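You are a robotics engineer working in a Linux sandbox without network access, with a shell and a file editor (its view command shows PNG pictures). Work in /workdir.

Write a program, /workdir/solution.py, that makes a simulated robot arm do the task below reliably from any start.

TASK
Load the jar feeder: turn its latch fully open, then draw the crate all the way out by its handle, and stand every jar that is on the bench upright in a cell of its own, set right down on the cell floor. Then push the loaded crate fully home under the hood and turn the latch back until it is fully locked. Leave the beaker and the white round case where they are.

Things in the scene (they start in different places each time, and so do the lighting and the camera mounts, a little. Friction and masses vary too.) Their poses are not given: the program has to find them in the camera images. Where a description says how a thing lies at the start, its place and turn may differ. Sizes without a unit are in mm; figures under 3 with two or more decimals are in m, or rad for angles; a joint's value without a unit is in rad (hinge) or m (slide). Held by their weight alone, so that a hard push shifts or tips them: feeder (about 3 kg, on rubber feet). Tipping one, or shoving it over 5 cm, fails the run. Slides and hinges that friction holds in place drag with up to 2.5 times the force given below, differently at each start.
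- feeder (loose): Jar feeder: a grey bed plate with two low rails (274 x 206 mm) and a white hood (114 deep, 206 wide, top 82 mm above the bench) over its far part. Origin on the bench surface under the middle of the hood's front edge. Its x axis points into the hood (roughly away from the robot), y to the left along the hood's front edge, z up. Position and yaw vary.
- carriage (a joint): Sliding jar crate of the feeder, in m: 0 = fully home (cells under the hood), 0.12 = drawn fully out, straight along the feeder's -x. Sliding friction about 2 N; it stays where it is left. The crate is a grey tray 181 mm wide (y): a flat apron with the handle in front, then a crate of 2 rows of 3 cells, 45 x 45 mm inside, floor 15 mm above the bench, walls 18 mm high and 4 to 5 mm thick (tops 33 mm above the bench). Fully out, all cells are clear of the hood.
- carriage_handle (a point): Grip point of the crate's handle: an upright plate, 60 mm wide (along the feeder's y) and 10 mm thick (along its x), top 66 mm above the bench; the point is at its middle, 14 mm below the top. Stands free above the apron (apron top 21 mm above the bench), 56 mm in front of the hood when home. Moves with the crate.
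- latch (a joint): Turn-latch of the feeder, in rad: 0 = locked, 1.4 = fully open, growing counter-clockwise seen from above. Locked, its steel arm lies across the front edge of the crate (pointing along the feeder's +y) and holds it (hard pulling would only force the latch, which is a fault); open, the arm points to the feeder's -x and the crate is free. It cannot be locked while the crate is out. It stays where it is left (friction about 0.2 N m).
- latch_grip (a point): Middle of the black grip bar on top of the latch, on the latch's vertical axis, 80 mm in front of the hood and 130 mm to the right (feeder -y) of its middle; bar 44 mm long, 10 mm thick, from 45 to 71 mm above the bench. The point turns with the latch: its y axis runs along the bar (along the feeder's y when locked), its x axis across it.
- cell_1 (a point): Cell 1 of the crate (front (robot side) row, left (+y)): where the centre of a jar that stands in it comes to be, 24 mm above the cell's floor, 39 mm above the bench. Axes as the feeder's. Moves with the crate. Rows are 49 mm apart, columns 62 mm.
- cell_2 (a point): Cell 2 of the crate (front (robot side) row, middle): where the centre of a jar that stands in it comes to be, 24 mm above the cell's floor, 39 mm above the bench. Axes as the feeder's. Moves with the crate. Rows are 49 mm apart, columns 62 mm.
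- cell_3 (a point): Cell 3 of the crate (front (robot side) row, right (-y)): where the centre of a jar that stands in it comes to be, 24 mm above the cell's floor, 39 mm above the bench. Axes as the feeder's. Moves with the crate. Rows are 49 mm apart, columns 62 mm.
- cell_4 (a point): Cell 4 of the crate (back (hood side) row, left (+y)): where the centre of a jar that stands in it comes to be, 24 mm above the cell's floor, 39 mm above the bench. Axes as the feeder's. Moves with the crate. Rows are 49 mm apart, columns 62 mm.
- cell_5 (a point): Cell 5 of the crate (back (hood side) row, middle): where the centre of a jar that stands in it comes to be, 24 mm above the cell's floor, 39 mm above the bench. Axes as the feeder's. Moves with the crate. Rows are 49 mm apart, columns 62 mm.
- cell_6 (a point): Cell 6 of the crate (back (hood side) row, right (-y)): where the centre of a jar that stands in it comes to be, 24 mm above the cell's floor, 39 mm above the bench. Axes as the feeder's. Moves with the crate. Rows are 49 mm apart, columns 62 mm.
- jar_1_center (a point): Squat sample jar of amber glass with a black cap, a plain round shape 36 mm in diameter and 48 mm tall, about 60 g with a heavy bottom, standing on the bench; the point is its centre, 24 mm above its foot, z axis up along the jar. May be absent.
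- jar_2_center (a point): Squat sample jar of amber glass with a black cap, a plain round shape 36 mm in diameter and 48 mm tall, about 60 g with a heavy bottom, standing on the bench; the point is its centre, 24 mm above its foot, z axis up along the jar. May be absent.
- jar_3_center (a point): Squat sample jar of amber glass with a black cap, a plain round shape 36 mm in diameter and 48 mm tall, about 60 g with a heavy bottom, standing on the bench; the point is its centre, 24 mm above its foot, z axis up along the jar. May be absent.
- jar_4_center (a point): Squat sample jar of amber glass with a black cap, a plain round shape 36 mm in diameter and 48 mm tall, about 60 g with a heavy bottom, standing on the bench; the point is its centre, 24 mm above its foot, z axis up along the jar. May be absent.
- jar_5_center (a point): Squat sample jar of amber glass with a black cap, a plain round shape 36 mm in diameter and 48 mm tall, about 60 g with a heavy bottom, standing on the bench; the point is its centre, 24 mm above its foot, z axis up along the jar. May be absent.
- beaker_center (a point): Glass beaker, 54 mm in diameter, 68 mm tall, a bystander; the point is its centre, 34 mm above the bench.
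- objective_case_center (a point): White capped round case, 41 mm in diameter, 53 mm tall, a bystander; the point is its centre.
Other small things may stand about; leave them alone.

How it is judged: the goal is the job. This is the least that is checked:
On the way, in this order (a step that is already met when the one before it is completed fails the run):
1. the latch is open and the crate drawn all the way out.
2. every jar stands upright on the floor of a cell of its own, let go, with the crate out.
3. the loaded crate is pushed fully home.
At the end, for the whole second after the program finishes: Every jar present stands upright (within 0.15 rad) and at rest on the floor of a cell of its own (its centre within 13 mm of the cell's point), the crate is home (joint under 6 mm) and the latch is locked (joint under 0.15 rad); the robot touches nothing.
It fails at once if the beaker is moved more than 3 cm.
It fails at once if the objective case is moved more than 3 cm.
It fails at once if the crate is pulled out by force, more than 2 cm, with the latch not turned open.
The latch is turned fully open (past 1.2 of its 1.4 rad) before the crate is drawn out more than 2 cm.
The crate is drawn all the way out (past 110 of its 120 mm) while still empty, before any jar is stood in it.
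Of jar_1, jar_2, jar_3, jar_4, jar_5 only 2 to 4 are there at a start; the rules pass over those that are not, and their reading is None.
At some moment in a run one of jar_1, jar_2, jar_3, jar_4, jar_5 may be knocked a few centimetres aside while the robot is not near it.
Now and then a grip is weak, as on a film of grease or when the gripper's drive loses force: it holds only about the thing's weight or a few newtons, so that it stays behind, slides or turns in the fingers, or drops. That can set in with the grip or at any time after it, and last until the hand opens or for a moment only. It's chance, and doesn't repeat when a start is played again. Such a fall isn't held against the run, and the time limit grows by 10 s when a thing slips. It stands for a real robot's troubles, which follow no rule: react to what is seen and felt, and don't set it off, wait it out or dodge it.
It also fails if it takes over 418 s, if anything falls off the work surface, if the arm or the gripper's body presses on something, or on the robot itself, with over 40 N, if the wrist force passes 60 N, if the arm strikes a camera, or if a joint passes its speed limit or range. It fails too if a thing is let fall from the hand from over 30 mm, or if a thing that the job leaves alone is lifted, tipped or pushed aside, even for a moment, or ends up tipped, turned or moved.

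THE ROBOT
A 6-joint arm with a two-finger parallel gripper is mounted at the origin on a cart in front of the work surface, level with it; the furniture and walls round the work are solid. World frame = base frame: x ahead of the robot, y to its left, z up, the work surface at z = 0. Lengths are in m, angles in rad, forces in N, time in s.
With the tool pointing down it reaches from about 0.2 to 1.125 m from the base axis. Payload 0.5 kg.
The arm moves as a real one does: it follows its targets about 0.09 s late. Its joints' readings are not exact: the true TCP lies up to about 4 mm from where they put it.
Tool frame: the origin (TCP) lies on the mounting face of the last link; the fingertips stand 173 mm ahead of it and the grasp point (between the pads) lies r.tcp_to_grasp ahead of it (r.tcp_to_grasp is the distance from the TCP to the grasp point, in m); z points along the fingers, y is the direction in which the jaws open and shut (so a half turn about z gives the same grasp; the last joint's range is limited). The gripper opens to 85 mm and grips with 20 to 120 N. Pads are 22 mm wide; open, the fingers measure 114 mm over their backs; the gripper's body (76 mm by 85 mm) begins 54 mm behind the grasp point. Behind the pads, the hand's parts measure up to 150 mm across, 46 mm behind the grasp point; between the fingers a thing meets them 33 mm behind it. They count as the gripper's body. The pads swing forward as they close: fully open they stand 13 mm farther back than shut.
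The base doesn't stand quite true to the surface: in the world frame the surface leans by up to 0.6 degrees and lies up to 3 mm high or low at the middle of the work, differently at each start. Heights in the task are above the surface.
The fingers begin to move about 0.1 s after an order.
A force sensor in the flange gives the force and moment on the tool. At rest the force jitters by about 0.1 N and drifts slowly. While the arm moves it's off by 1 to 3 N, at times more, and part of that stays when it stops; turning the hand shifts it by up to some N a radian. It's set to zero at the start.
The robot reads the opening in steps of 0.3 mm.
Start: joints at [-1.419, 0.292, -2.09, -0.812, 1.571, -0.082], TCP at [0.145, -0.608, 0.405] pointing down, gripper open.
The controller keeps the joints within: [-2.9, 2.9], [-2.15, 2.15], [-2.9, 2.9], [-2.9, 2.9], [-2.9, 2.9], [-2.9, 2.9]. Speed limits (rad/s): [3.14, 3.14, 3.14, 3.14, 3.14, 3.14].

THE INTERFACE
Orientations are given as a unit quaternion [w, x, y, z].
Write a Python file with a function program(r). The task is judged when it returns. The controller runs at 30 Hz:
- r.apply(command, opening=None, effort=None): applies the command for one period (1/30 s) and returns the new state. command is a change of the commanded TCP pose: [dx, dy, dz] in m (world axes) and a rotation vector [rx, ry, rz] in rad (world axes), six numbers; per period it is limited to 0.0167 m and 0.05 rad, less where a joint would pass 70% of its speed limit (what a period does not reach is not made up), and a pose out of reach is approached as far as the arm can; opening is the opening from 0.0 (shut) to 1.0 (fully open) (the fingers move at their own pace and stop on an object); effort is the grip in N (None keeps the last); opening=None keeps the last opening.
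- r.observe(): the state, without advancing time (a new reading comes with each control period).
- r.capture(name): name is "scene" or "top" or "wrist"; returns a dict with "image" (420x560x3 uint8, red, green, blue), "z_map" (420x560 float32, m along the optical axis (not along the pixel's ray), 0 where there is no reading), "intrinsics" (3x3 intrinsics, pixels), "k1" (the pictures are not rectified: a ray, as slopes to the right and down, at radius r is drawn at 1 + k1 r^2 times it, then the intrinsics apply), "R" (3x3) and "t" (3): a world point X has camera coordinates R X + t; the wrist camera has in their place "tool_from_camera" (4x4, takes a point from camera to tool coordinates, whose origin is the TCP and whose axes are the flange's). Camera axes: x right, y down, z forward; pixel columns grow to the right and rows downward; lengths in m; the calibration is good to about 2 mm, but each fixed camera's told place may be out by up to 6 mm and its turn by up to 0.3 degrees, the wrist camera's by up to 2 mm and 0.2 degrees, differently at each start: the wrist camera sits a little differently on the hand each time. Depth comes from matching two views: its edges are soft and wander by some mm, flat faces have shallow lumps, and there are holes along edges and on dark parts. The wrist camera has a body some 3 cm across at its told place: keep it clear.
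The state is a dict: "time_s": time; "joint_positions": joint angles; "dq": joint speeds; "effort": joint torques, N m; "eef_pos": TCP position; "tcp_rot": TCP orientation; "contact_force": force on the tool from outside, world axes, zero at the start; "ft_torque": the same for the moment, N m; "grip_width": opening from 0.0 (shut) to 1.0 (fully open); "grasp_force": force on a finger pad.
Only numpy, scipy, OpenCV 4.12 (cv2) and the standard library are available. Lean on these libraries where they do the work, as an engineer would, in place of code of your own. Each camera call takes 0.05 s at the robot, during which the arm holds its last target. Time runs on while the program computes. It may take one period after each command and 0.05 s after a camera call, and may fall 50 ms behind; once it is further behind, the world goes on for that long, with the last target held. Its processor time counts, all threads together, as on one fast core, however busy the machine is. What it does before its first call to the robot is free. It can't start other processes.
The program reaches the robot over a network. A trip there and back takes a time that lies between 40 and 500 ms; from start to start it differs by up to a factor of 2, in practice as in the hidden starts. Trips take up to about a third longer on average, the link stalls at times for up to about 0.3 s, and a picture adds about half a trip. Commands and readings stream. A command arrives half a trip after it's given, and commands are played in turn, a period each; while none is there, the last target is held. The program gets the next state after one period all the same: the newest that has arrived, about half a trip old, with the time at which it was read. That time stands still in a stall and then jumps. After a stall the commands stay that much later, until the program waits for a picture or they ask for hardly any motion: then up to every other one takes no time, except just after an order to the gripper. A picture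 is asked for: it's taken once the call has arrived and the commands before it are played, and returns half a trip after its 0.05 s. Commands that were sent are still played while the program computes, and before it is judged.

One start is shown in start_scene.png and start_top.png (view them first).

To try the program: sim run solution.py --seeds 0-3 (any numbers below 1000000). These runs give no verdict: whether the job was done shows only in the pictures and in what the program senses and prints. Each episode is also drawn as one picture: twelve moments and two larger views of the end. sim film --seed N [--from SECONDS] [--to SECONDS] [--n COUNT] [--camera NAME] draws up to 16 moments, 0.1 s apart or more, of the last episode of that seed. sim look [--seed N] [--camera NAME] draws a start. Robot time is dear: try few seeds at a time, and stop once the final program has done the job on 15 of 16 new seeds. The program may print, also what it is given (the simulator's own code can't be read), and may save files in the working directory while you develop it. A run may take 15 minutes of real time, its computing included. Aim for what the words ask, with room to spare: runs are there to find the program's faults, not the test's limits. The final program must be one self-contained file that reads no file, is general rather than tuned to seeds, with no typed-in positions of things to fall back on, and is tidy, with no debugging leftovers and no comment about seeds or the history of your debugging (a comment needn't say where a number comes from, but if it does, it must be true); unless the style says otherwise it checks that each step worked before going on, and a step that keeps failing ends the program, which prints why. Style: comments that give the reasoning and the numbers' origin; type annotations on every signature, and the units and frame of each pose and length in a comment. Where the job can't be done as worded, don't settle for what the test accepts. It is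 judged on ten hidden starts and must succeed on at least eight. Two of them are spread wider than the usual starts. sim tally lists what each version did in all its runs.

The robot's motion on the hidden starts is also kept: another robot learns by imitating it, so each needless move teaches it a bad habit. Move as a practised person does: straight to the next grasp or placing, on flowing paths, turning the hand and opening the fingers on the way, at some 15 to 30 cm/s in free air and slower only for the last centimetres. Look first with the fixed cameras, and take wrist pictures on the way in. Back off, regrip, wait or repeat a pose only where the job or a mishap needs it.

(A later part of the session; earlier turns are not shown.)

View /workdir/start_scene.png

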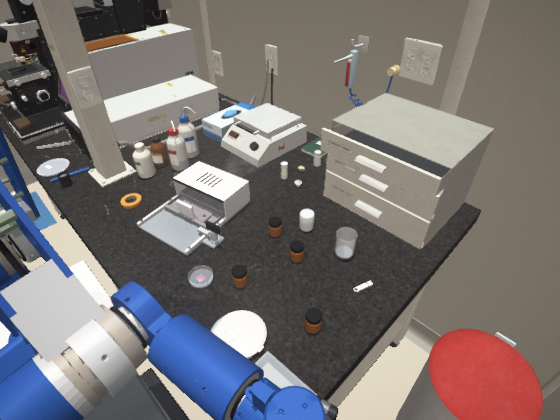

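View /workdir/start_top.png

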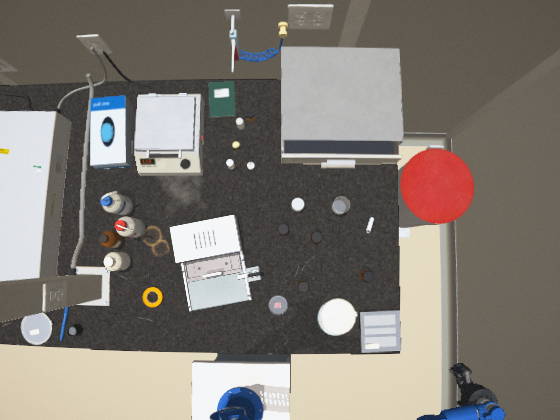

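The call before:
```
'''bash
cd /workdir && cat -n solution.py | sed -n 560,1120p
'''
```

```text
   560	    def look(self) -> View:
   561	        """A wrist picture, whose heights were seen to scatter by up to 3 mm."""
   562	        self.wait(0.1)  # the arm follows 0.09 s late
   563	        shot = self.robot.capture("wrist")
   564	        self.state = self.robot.observe()
   565	        # The first reading, from which commands are counted, is a little off the controller's own
   566	        # target. The mean difference over all looks gives that offset, free of the arm's settling.
   567	        # A large difference means that a command was cut short at a limit, and is taken up whole.
   568	        self.looks += 1
   569	        error = self.measured() - self.pose
   570	        self.pose = self.pose + error / (self.looks if np.linalg.norm(error[:3]) < 0.008 else 1)
   571	        mount = shot["tool_from_camera"]
   572	        in_tool = camera_points(shot) @ np.float32(mount[:3, :3].T) + np.float32(mount[:3, 3])
   573	        if self.camera_shift is None:
   574	            self.camera_shift = self._sight_pads(in_tool)
   575	        rotation = Rotation.from_quat(self.state["tcp_rot"], scalar_first=True)
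   576	        view = View(shot, rotation.as_matrix() @ mount[:3, :3],
   577	                    self.state["eef_pos"] + rotation.apply(mount[:3, 3] + self.camera_shift),
   578	                    noise=0.003, sag=0.003)
   579	        view.hand = ((in_tool[..., 2] < TIP + 0.005) & (np.abs(in_tool[..., 0]) < 0.06)
   580	                     & (np.abs(in_tool[..., 1]) < 0.09))
   581	        return view
   582	
   583	    def _sight_pads(self, in_tool: Array) -> Array:
   584	        """The camera's mounting error (m, tool frame), from where it sees the empty pads."""
   585	        pads = in_tool[(in_tool[..., 2] > TIP - 0.025) & (in_tool[..., 2] < TIP - 0.007)]
   586	        x, y, half_gap = pads[:, 0], pads[:, 1], self.gap() / 2
   587	        inner_face = y[(np.abs(x) < 0.007) & (np.abs(y - half_gap) < 0.005)]
   588	        edges = x[(np.abs(x - PAD_HALF_WIDTH) < 0.004) & (np.abs(np.abs(y) - half_gap - 0.004) < 0.002)]
   589	        if min(len(inner_face), len(edges)) < 30:
   590	            return np.zeros(3)  # the told place is still good to 2 mm
   591	        return np.array([PAD_HALF_WIDTH - np.median(edges), half_gap - np.median(inner_face), 0.0])
   592	
   593	
   594	# ================================ The job ================================
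   595	
   596	class Job:
   597	    """What is known of the bench, and the steps of the task."""
   598	
   599	    def __init__(self, robot: Any) -> None:
   600	        self.arm = Arm(robot)
   601	        top = self.arm.look_fixed("top")
   602	        self.feeder = compose(top.hood(), -HOOD_X, 0)  # flat pose of the feeder frame
   603	        # World box (m): the part of the bench that lies in front of the cart, within easy reach.
   604	        self.waiting = top.standing_jars(np.array([0.55, 0.0]), (0.36, 0.56))
   605	        if not 0 < len(self.waiting) <= len(CELLS):
   606	            raise Failure(f"{len(self.waiting)} jars seen on the bench")
   607	        self.jar_count = len(self.waiting)
   608	        # World points (m) of the things that stay put: all but the jars and the feeder. Seen from
   609	        # so far above, the points along edges lie where the things are, and are kept.
   610	        points = top.obstacles()
   611	        tracked = (np.abs(local(self.feeder, points) - [0.0, 0.0]) < [0.17, 0.115]).all(axis=1)
   612	        tracked |= apart(points, compose(self.feeder, *LATCH_XY)) < 0.035
   613	        for jar in self.waiting:
   614	            tracked |= apart(points, jar.centre) < 0.03
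   615	        self.clutter = points[~tracked | (points[:, 2] > HOVER)]
   616	        self.cleared: list[Array] = []  # world points (m) where jars stood: known free spots
   617	        self.lost_at: Array | None = None  # world point (m) of the bench where a jar just slipped
   618	        self.filled: set[int] = set()  # cells with a jar
   619	        self.slide = 0.0  # how far the crate is out (m)
   620	        self.view = top  # the newest picture
   621	        print(f"{self.jar_count} jars to load")
   622	
   623	    def run(self) -> None:
   624	        """Do the task."""
   625	        self.approach()
   626	        self.unlatch()
   627	        self.draw_crate()
   628	        self.load()
   629	        self.push_crate()
   630	        self.lock()
   631	
   632	    # ---- The feeder ----
   633	
   634	    def hover(self, where: Array, yaw: float, gap: float, height: float = HOVER) -> None:
   635	        """Go to a height (m) over a world point with a heading (rad) and a gap (m), and look."""
   636	        z = self.view.bench(where) + height
   637	        self.arm.travel(np.r_[where[:2], z, yaw, 0.0], z, gap)
   638	        self.view = self.arm.look()
   639	
   640	    def sight_feeder(self, reach: float = 0.012, turns: Sequence[float] = (0.0,)) -> None:
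   641	        """Correct the feeder's pose from the hood, by up to `reach` (m) and within `turns` (rad)."""
   642	        hood = self.view.match(HOOD, compose(self.feeder, HOOD_X, 0), reach, turns)
   643	        self.feeder = compose(hood, -HOOD_X, 0)
   644	
   645	    def sight_bar(self) -> Array:
   646	        """Flat pose of the latch's bar."""
   647	        return self.view.match(BAR, compose(self.feeder, *LATCH_XY), 0.008, np.arange(-0.2, 1.61, 0.06))
   648	
   649	    def latch_angle(self) -> float:
   650	        """The latch's angle (rad) in the newest picture."""
   651	        return self.sight_bar()[2] - self.feeder[2]
   652	
   653	    def sight_handle(self) -> Array:
   654	        """Flat pose of the crate's handle, wherever it is on its way; notes how far out that is."""
   655	        handle = self.view.match(HANDLE, compose(self.feeder, HANDLE_X - TRAVEL / 2, 0), 0.072)
   656	        self.slide = HANDLE_X - local(self.feeder, handle)[0]
   657	        return handle
   658	
   659	    def approach(self) -> None:
   660	        """Go over the locked latch, and take the top camera's error out of all that it found."""
   661	        self.hover(compose(self.feeder, *LATCH_XY), self.feeder[2] - np.pi / 2, PLATE_GAP)
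   662	        from_top = self.feeder
   663	        self.sight_feeder(reach=0.025)
   664	        error = np.r_[(self.feeder - from_top)[:2], 0.0]
   665	        self.waiting = [Jar(jar.centre + error, jar.axis) for jar in self.waiting]
   666	        self.clutter = self.clutter + error
   667	
   668	    def hover_latch(self, angle: float) -> None:
   669	        """Look from over the latch, with the jaws across a bar that stands at `angle` (rad)."""
   670	        self.hover(compose(self.feeder, *LATCH_XY), self.feeder[2] + angle - np.pi / 2, PLATE_GAP)
   671	        self.sight_feeder()
   672	
   673	    def hover_handle(self, x: float, y: float) -> None:
   674	        """Look from near the handle, offset by (x, y) (m, feeder frame), jaws across the plate."""
   675	        self.hover(compose(self.feeder, HANDLE_X - self.slide + x, y), self.feeder[2] - np.pi / 2,
   676	                   PLATE_GAP)
   677	
   678	    def turn_latch(self, angle: float) -> bool:
   679	        """From over the latch: grip the bar, turn it to `angle` (rad) and let go.
   680	
   681	        Says whether the pads stayed shut on the bar; one that stays behind spreads them."""
   682	        bar = self.sight_bar()
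   683	        # 21 of the bar's 26 mm between the pads.
   684	        grasp = np.r_[bar[:2], self.view.bench(bar) + BAR.level - 0.021, bar[2] - np.pi / 2, 0.0]
   685	        self.arm.reach(grasp)
   686	        if self.arm.close(LATCH_GRIP, PLATE_THICKNESS):
   687	            # 0.02 rad past the stop makes up for the give in the pads.
   688	            yaw = self.feeder[2] + angle - np.pi / 2 + (0.02 if angle > 0 else -0.02)
   689	            self.arm.move([(np.r_[grasp[:3], yaw, 0.0], SLOW)], 0.4)
   690	            self.arm.arrive()
   691	        followed = self.arm.holds(PLATE_THICKNESS)
   692	        self.arm.release(PLATE_GAP)
   693	        return followed
   694	
   695	    def straddle_handle(self) -> None:
   696	        """From over the handle: lower the open fingers either side of its upper 22 mm."""
   697	        handle = self.sight_handle()
   698	        self.arm.reach(np.r_[handle[:2], self.view.bench(handle) + HANDLE.level - 0.022,
   699	                             handle[2] - np.pi / 2, 0.0])
   700	
   701	    def run_along_rails(self, way: float, speed: float) -> float:
   702	        """Move the hand `way` (m) along the feeder's x at `speed` (m/s), and on into the end stop.
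   703	
   704	        Returns how far it really went (m)."""
   705	        arm, start, force = self.arm, self.arm.pose, self.arm.state["contact_force"]
   706	        along = spin(self.feeder[2])[:, 0]
   707	        ahead = np.sign(way) * np.r_[along, self.view.plane[:2] @ along, 0, 0]  # with the bench's lean
   708	        end = start + ahead * (abs(way) + OVERTRAVEL)
   709	        # 25 N is five times the worst drag, and about what would shift the 3 kg feeder.
   710	        arm.move([(end - ahead * min(0.015, abs(way)), speed), (end, SLOW)], 0.4,
   711	                 lambda: np.linalg.norm((arm.state["contact_force"] - force)[:2]) > 25)
   712	        arm.arrive()
   713	        return float((arm.measured() - start)[:2] @ along)
   714	
   715	    def unlatch(self) -> None:
   716	        """Open the latch, from over it; ends over the handle, where the latch is seen again."""
   717	        for _ in range(TRIES):
   718	            if self.turn_latch(LATCH_OPEN):
   719	                self.hover_handle(0.0, -0.02)  # short of the handle, to keep the latch in the picture
   720	                self.sight_feeder(turns=np.linspace(-0.045, 0.045, 7))  # the hood is seen nearly whole
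   721	                if self.latch_angle() > LATCH_OPEN - 0.1:
   722	                    return
   723	            print("the latch did not open fully")
   724	            self.hover_latch(self.arm.pose[3] + np.pi / 2 - self.feeder[2])
   725	        raise Failure("the latch will not open")
   726	
   727	    def draw_crate(self) -> None:
   728	        """Draw the crate all the way out, from over its handle."""
   729	        for _ in range(TRIES):
   730	            self.straddle_handle()
   731	            if self.arm.close(LIGHT_GRIP, PLATE_THICKNESS):
   732	                # At a modest speed: the arm dips in proportion, and the grip passes that on.
   733	                self.slide -= self.run_along_rails(self.slide - TRAVEL, 0.12)
   734	            # With the pads still shut on the handle, the crate has come as far as the hand.
   735	            drawn = self.arm.holds(PLATE_THICKNESS) and self.slide > TRAVEL - 0.004
   736	            self.arm.release(PLATE_GAP)
   737	            if drawn:
   738	                return
   739	            print("the crate did not come all the way out")
   740	            self.hover_handle(0.0, 0.0)
   741	        raise Failure("the crate will not come out")
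   742	
   743	    def push_crate(self) -> None:
   744	        """Push the crate home, from over its handle; ends over the latch, where that is seen."""
   745	        for _ in range(TRIES):
   746	            self.straddle_handle()
   747	            # No grip is needed to push, and one would let the arm's dip bear down on the rails.
   748	            self.arm.step(self.arm.pose, PUSH_GAP, LATCH_GRIP)
   749	            self.run_along_rails(self.slide + (PUSH_GAP - PLATE_THICKNESS) / 2, 0.15)
   750	            self.arm.release(PLATE_GAP)
   751	            self.hover_latch(LATCH_OPEN)
   752	            self.sight_handle()
   753	            if self.slide < 0.003:
   754	                return
   755	            print(f"the crate stopped {self.slide * 1000:.0f} mm from home")
   756	            self.hover_handle(0.0, 0.0)
   757	        raise Failure("the crate will not go home")
   758	
   759	    def lock(self) -> None:
   760	        """Lock the latch, from over it; ends above it, clear of everything."""
   761	        for _ in range(TRIES):
   762	            self.turn_latch(0.0)
   763	            self.hover_latch(0.0)
   764	            angle = self.latch_angle()
   765	            if angle < 0.08:
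   766	                return
   767	            print(f"the latch stopped at {angle:.2f} rad")
   768	        raise Failure("the latch will not lock")
   769	
   770	    # ---- The crate's cells ----
   771	
   772	    def crate(self) -> Array:
   773	        """Flat pose of the middle of the six cells."""
   774	        return compose(self.feeder, CRATE_X - self.slide, 0)
   775	
   776	    def cell(self, number: int) -> Array:
   777	        """Flat pose of a cell."""
   778	        return compose(self.crate(), *CELLS[number])
   779	
   780	    def crate_is_out(self) -> bool:
   781	        """Whether the crate, which a jar can shove, is still out, to within what can be seen."""
   782	        return self.slide > TRAVEL - 0.007
   783	
   784	    def sight_crate(self) -> None:
   785	        """Correct the cells' places, and which of them hold a jar, from the newest picture."""
   786	        self.sight_feeder()
   787	        crate = self.view.match(WALLS, self.crate(), 0.020, (-0.02, 0.0, 0.02))
   788	        self.slide = CRATE_X - local(self.feeder, crate)[0]
   789	        self.feeder = compose(crate, self.slide - CRATE_X, 0)
   790	        # A jar set right down covers the middle of its cell with a level black cap at this height.
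   791	        level, view = CELL_FLOOR + JAR_LENGTH, self.view
   792	        amber = np.uint8(view.amber())
   793	        for number in CELLS:
   794	            over = view.overhead(view.height, self.cell(number), (0.008, 0.008), level, np.nan) - level
   795	            glass = view.overhead(amber, self.cell(number), (0.008, 0.008), level)
   796	            over = over[np.isfinite(over)]
   797	            if len(over) < 50:
   798	                continue  # out of the picture
   799	            low, high = np.percentile(over, [10, 90])
   800	            if -0.0025 < low and high < 0.0025 and glass.mean() < 0.3:
   801	                self.filled.add(number)
   802	            elif np.median(over) < -0.005:  # seen into; if hidden, it stays as it was believed
   803	                self.filled.discard(number)
   804	
   805	    def next_cell(self) -> int:
   806	        """The cell to fill next.
   807	
   808	        The corners leave the fingers most room. Of them the ones nearest the latch's side are
   809	        used, farthest first, so that no jar is carried over one that is already in."""
   810	        def drawbacks(number: int) -> tuple[bool, bool, int]:
   811	            """Whether a fallen jar is near, or the hand close to something; the jars by the fingers."""
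   812	            x, y, yaw = self.cell(number)
   813	            pose = np.array([x, y, CELL_FLOOR + JAR_LENGTH / 2, yaw, 0.0])
< truncated lines 255-307 >
...    with suppress(Failure):  # from a grasp's heading the hood may be out of the picture
   867	                self.sight_crate()  # a jar lost here may have dropped right into a cell
   868	        jar = self.sight_jar(expected) if self.missing() else None
   869	        if jar is None:
   870	            self.search()
   871	        elif not self.take(jar, yaw):
   872	            print("no room for the fingers round a jar")
   873	            self.waiting.append(jar)
   874	            self.make_room(jar)
   875	
   876	    def take(self, jar: Jar, yaw: float) -> bool:
   877	        """Grasp a jar that is in the newest picture and deliver it, if the hand has room for that.
   878	
   879	        `yaw` is the heading (rad) to prefer."""
   880	        grasp, room = self.plan_grasp(jar, yaw, np.r_[self.obstacles(), self.view.obstacles(self.view.smooth())])
   881	        if room < MIN_ROOM:
   882	            return False
   883	        underside = JAR_LENGTH / 2 * abs(jar.axis[2]) + JAR_RADIUS * np.sin(jar.tilt())
   884	        if jar.centre[2] - underside < self.view.bench(jar.centre) + 0.003:
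   885	            self.cleared.append(jar.centre)  # it is on the bare bench
   886	        self.arm.reach(grasp)
   887	        if self.arm.close(LIGHT_GRIP, 2 * JAR_RADIUS):
   888	            to_tool = hand_rotation(grasp).inv()
   889	            self.deliver(Jar(to_tool.apply(jar.centre - grasp[:3]), to_tool.apply(jar.axis)))
   890	        else:
   891	            print("the grasp missed a jar")
   892	            self.arm.release(JAR_GAP)
   893	            self.waiting.append(jar)
   894	        return True
   895	
   896	    def make_room(self, fallen: Jar) -> None:
   897	        """If a jar has fallen beside one that stands in its cell, move that one to another cell."""
   898	        beside = [n for n in self.filled if apart(self.cell(n), fallen.centre) < 0.075]
   899	        if not beside:
   900	            return
   901	        number = min(beside, key=lambda n: apart(self.cell(n), fallen.centre))
   902	        self.hover(self.cell(number), self.feeder[2], JAR_GAP)
   903	        seen = self.view.standing_jars(self.cell(number), (0.04, 0.04), CELL_FLOOR)
   904	        self.filled.discard(number)
   905	        if not (seen and self.take(seen[0], self.feeder[2])):
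   906	            self.filled.add(number)
   907	
   908	    def sight_jar(self, expected: Array) -> Jar | None:
   909	        """The jar nearest a world point (m) in the newest picture, but none that is another's."""
   910	        def unclaimed(point: Array) -> bool:
   911	            """Near enough for a knock of a few cm, and not at a jar that is accounted for."""
   912	            return bool(apart(point, expected) < 0.09) and not self.accounted_for(point)
   913	
   914	        standing = [jar for jar in self.view.standing_jars(expected, (0.11, 0.11)) if unclaimed(jar.centre)]
   915	        if standing:
   916	            return min(standing, key=lambda jar: apart(jar.centre, expected))
   917	        spots = list(filter(unclaimed, self.view.amber_spots()))
   918	        return self.view.fallen_jar(min(spots, key=lambda s: apart(s, expected))) if spots else None
   919	
   920	    def obstacles(self) -> Array:
   921	        """World points (m) for the hand to keep clear of, whether or not the camera sees them."""
   922	        def raised(xy: Array, level: float) -> Array:
   923	            """World points (m) at a height over the bench."""
   924	            return np.c_[xy, self.view.bench(xy) + level]
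   925	
   926	        def outline(part: Part, x: float) -> Array:
   927	            """World points (m) round the top of a part centred at x (m) in the feeder frame."""
   928	            xy = grid(part.half, 0.001)
   929	            rim = np.dstack(xy)[part.outside(*xy) > -0.0005][::3]
   930	            return raised((rim + [x, 0]) @ spin(self.feeder[2]).T + self.feeder[:2], part.level)
   931	
   932	        ring = np.array([spin(a)[:, 0] for a in np.linspace(0, 2 * np.pi, 36, endpoint=False)])
   933	        return np.vstack(
   934	            [self.clutter, outline(HOOD, HOOD_X), outline(HANDLE, HANDLE_X - self.slide),
   935	             raised(compose(self.feeder, *LATCH_XY)[:2] + BAR.half[1] * ring, BAR.level)]
   936	            + [raised(jar.centre[:2] + JAR_RADIUS * ring, JAR_LENGTH) for jar in self.waiting]
   937	            + [raised(self.cell(n)[:2] + JAR_RADIUS * ring, CELL_FLOOR + JAR_LENGTH) for n in self.filled])
   938	
   939	    def accounted_for(self, point: Array) -> bool:
   940	        """Whether a world point (m) lies on a waiting jar or on one in its cell."""
   941	        known = [jar.centre for jar in self.waiting] + [self.cell(number) for number in self.filled]
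   942	        return any(apart(point, centre) < 0.026 for centre in known)
   943	
   944	    def plan_grasp(self, jar: Jar, yaw: float, obstacles: Array) -> tuple[Array, float]:
   945	        """Hand pose that takes a jar with little turning from `yaw` (rad), and its clearance (m).
   946	
   947	        The fingertips go to the jar's middle: in a cell they then stay 6 mm over the walls."""
   948	        own = (jar.outside(obstacles) < 0.006) | (apart(obstacles, jar.centre) < JAR_RADIUS + 0.001)
   949	        obstacles = obstacles[~own]
   950	        if jar.tilt() < 0.15:
   951	            # Hard by the hood or a neighbour, the hand may have to lean away from it.
   952	            return roomiest([(np.r_[jar.centre, heading, pitch], 0.002 * abs(heading - yaw) + 0.025 * abs(pitch))
   953	                             for heading in self.headings(jar.centre, yaw, 0.15)
   954	                             for pitch in (0.0, -0.3, 0.3)], obstacles)
   955	        # The jaws must be square to the jar's lean. What the hand's pitch does not meet of that
   956	        # lean now must be met on setting down, at the price of one or two more grasps.
   957	        towards, options = np.arctan2(jar.axis[1], jar.axis[0]), []
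   958	        for heading in self.headings(jar.centre, towards, np.pi):
   959	            lean = jar.tilt() * np.sign(np.cos(heading - towards))
   960	            for share, raised in product((1.0, 0.75, 0.5, 0.0), (0.0, 0.008)):
   961	                pitch = share * np.clip(lean, -MAX_GRASP_PITCH, MAX_GRASP_PITCH)
   962	                askew = abs(lean - pitch)
   963	                if askew > np.pi / 2 + MAX_BENCH_PITCH:
   964	                    continue
   965	                # Across the jar's axis the tips must pass it, for the pads to hold the widest part.
   966	                pose = backed_off(np.r_[jar.centre + raised * jar.axis, heading, pitch], -0.007 * np.sin(askew))
   967	                regrasps = int(askew > MAX_CELL_PITCH - 0.05) + int(askew > MAX_BENCH_PITCH - 0.05)
   968	                options.append((pose, 0.006 * regrasps + 0.001 * (abs(heading - yaw) + askew) + 0.3 * raised))
   969	        return roomiest(options, obstacles)
   970	
   971	    @staticmethod
   972	    def headings(where: Array, yaw: float, step: float) -> Array:
   973	        """Headings (rad) at whole steps from `yaw` that the last joint allows over a world point."""
   974	        headings = yaw + step * np.arange(-round(2 * np.pi / step), round(2 * np.pi / step) + 1)
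   975	        return headings[np.abs(headings - np.arctan2(where[1], where[0])) < 2.2]
   976	
   977	    def deliver(self, held: Jar) -> None:
   978	        """Carry a jar to a cell, or to the bench if it sits askew in the hand or the crate is in.
   979	
   980	        `held` is the jar's pose in tool axes, from the fingertips (m)."""
   981	        arm = self.arm
   982	
   983	        def dropped() -> bool:
   984	            """Whether the fingers have closed on nothing; notes where the hand was then."""
   985	            if self.lost_at is None and arm.gap() < 2 * JAR_RADIUS - 0.008:
   986	                self.lost_at = np.r_[arm.measured()[:2], 0.0]
   987	            return self.lost_at is not None
   988	
   989	        def fit_for_cell() -> bool:
   990	            """Whether the jar can go into the crate as things are."""
   991	            return abs(upright_pitch(held)) < MAX_CELL_PITCH and self.crate_is_out()
   992	
   993	        for _ in range(TRIES):
   994	            number = self.next_cell() if fit_for_cell() else None
   995	            goal = self.placing(held, number)
   996	            if arm.travel(at_z(goal, goal[2] + POISE), self.view.bench(goal) + CARRY, stop=dropped):
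   997	                self.view = arm.look()
   998	            if dropped():
   999	                break
  1000	            held = self.sight_held(held)
  1001	            if number is not None:
  1002	                self.sight_crate()
  1003	                if number in self.filled or not fit_for_cell():
  1004	                    continue
  1005	            goal = self.placing(held, number)
  1006	            if self.set_down(goal):
  1007	                arm.release(JAR_GAP)
  1008	                if number is None:
  1009	                    to_world = hand_rotation(goal)
  1010	                    self.waiting.append(Jar(goal[:3] + to_world.apply(held.centre), to_world.apply(held.axis)))
  1011	                else:
  1012	                    self.filled.add(number)
  1013	                return
  1014	            if dropped():
  1015	                break
  1016	            print("a jar did not go right down")
  1017	        else:
  1018	            raise Failure("a jar cannot be set down")
  1019	        print("a jar slipped from the fingers")
  1020	
  1021	    def sight_held(self, held: Jar) -> Jar:
  1022	        """Where the jar sits in the hand now (tool axes, from the fingertips), given where it sat."""
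  1023	        pose = self.arm.measured()
  1024	        points = (self.view.points[::2, ::2].reshape(-1, 3) - pose[:3]) @ hand_rotation(pose).as_matrix()
  1025	        # Between the pads, ahead of the palm, and short of the neighbours and the cell's walls.
  1026	        points = points[(np.abs(points - [0, 0, -0.005]) < [0.025, 0.014, 0.037]).all(axis=1)]
  1027	        if len(points) < 50:
  1028	            raise Failure("the thing in the hand is not to be seen")
  1029	        jar, cost = fit_jar(held, thin(points, 400))
  1030	        return jar
  1031	
  1032	    def placing(self, held: Jar, number: int | None) -> Array:
  1033	        """Hand pose that rests the held jar in a cell or, with no number, on a free spot."""
  1034	        pitch, rest = upright_pitch(held), JAR_LENGTH / 2
  1035	        if abs(pitch) < 0.03:  # under 1 mm at the foot, and the jar rights itself when let go
  1036	            pitch = 0.0
  1037	        roomy_at = pitch
  1038	        if abs(pitch) > MAX_BENCH_PITCH:  # lay it down, turned so that a better grasp has room
  1039	            roomy_at = -np.sign(pitch) * MAX_GRASP_PITCH
  1040	            pitch, rest = pitch - np.sign(pitch) * np.pi / 2, JAR_RADIUS
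  1041	
  1042	        if number is not None:
  1043	            spot, rest = self.cell(number), rest + CELL_FLOOR  # its yaw puts the jaws along the row
  1044	        else:
  1045	            here = self.arm.pose
  1046	            options = [(np.r_[free[:2], self.view.bench(free) + rest, yaw, roomy_at],
  1047	                        0.02 * apart(free, here) + 0.001 * abs(yaw - here[3]))
  1048	                       for free in self.cleared for yaw in self.headings(free, here[3], 0.4)
  1049	                       if all(apart(free, jar.centre) > 0.05 for jar in self.waiting)]
  1050	            pose, room = roomiest(options, self.obstacles()) if options else (here, 0.0)
  1051	            if room < MIN_ROOM:
  1052	                raise Failure("no room to set a jar down on the bench")
  1053	            spot = pose[[0, 1, 3]]
  1054	        pose = np.r_[spot[:2], self.view.bench(spot) + rest, spot[2], pitch]
  1055	        return pose - np.r_[hand_rotation(pose).apply(held.centre), 0, 0]
  1056	
  1057	    def set_down(self, goal: Array) -> bool:
  1058	        """Lower the held jar to a hand pose; says whether it is felt to rest there."""
  1059	        arm, free = self.arm, self.arm.state["contact_force"][2]
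  1060	
  1061	        def pressed(force: float) -> bool:
  1062	            """Whether something bears the hand up with more than this force (N)."""
  1063	            return arm.state["contact_force"][2] - free > force
  1064	
  1065	        # Get in line above the walls. If the floor is not felt where it was seen, creep on: the arm
  1066	        # was measured to give about 10 N a mm. No threshold is under the sensor's 3 N error.
  1067	        if arm.move([(at_z(goal, goal[2] + POISE - 0.005), SLOW), (goal, SLOW)], 0.3,
  1068	                    lambda: pressed(6)):
  1069	            arm.arrive()
  1070	            arm.move([(at_z(goal, goal[2] - 0.004), 0.003)], 0.1, lambda: pressed(3))
  1071	        resting = arm.measured()[2]
  1072	        if not arm.holds(2 * JAR_RADIUS) or resting > goal[2] + 0.004:
  1073	            return False
  1074	        arm.move([(at_z(arm.pose, resting), SLOW)], 0.1)  # ease off, or it skips when let go
  1075	        return True
  1076	
  1077	    def missing(self) -> int:
  1078	        """How many jars are neither in a cell nor waiting at a known place."""
  1079	        return self.jar_count - len(self.filled) - len(self.waiting)
  1080	
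  1081	    def search(self) -> None:
  1082	        """Find the missing jars near the hand: in its newest picture, else with the fixed cameras."""
  1083	        here, tall = self.arm.pose, self.clutter[self.clutter[:, 2] > HOVER]
  1084	        for camera in ("wrist", "scene", "top"):
  1085	            if self.missing() <= 0:
  1086	                return
  1087	            print(f"looking for a jar with the {camera} camera")
  1088	            view = self.view if camera == "wrist" else self.arm.look_fixed(camera)
  1089	            points = [jar.centre for jar in view.standing_jars(here, (0.25, 0.25))] + view.amber_spots()
  1090	            for point in sorted(points, key=lambda p: apart(p, here)):
  1091	                # Bottles come in amber too, so a find must have free air above it.
  1092	                if (self.missing() > 0 and not self.accounted_for(point) and apart(point, here) < 0.4
  1093	                        and (apart(tall, point) > 0.05).all()):
  1094	                    self.waiting.append(Jar(point, UP))
  1095	
  1096	
  1097	def upright_pitch(held: Jar) -> float:
  1098	    """The hand's pitch (rad) at which a jar, given in tool axes, stands upright."""
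  1099	    return float(np.arctan2(-held.axis[0], -held.axis[2]))
  1100	
  1101	
  1102	def program(r: Any) -> None:
  1103	    """Entry point; r is the robot."""
  1104	    try:
  1105	        Job(r).run()
  1106	        print("done: the jars are loaded, the crate is home and the latch is locked")
  1107	    except Failure as why:
  1108	        print(f"stopped: {why}")
```

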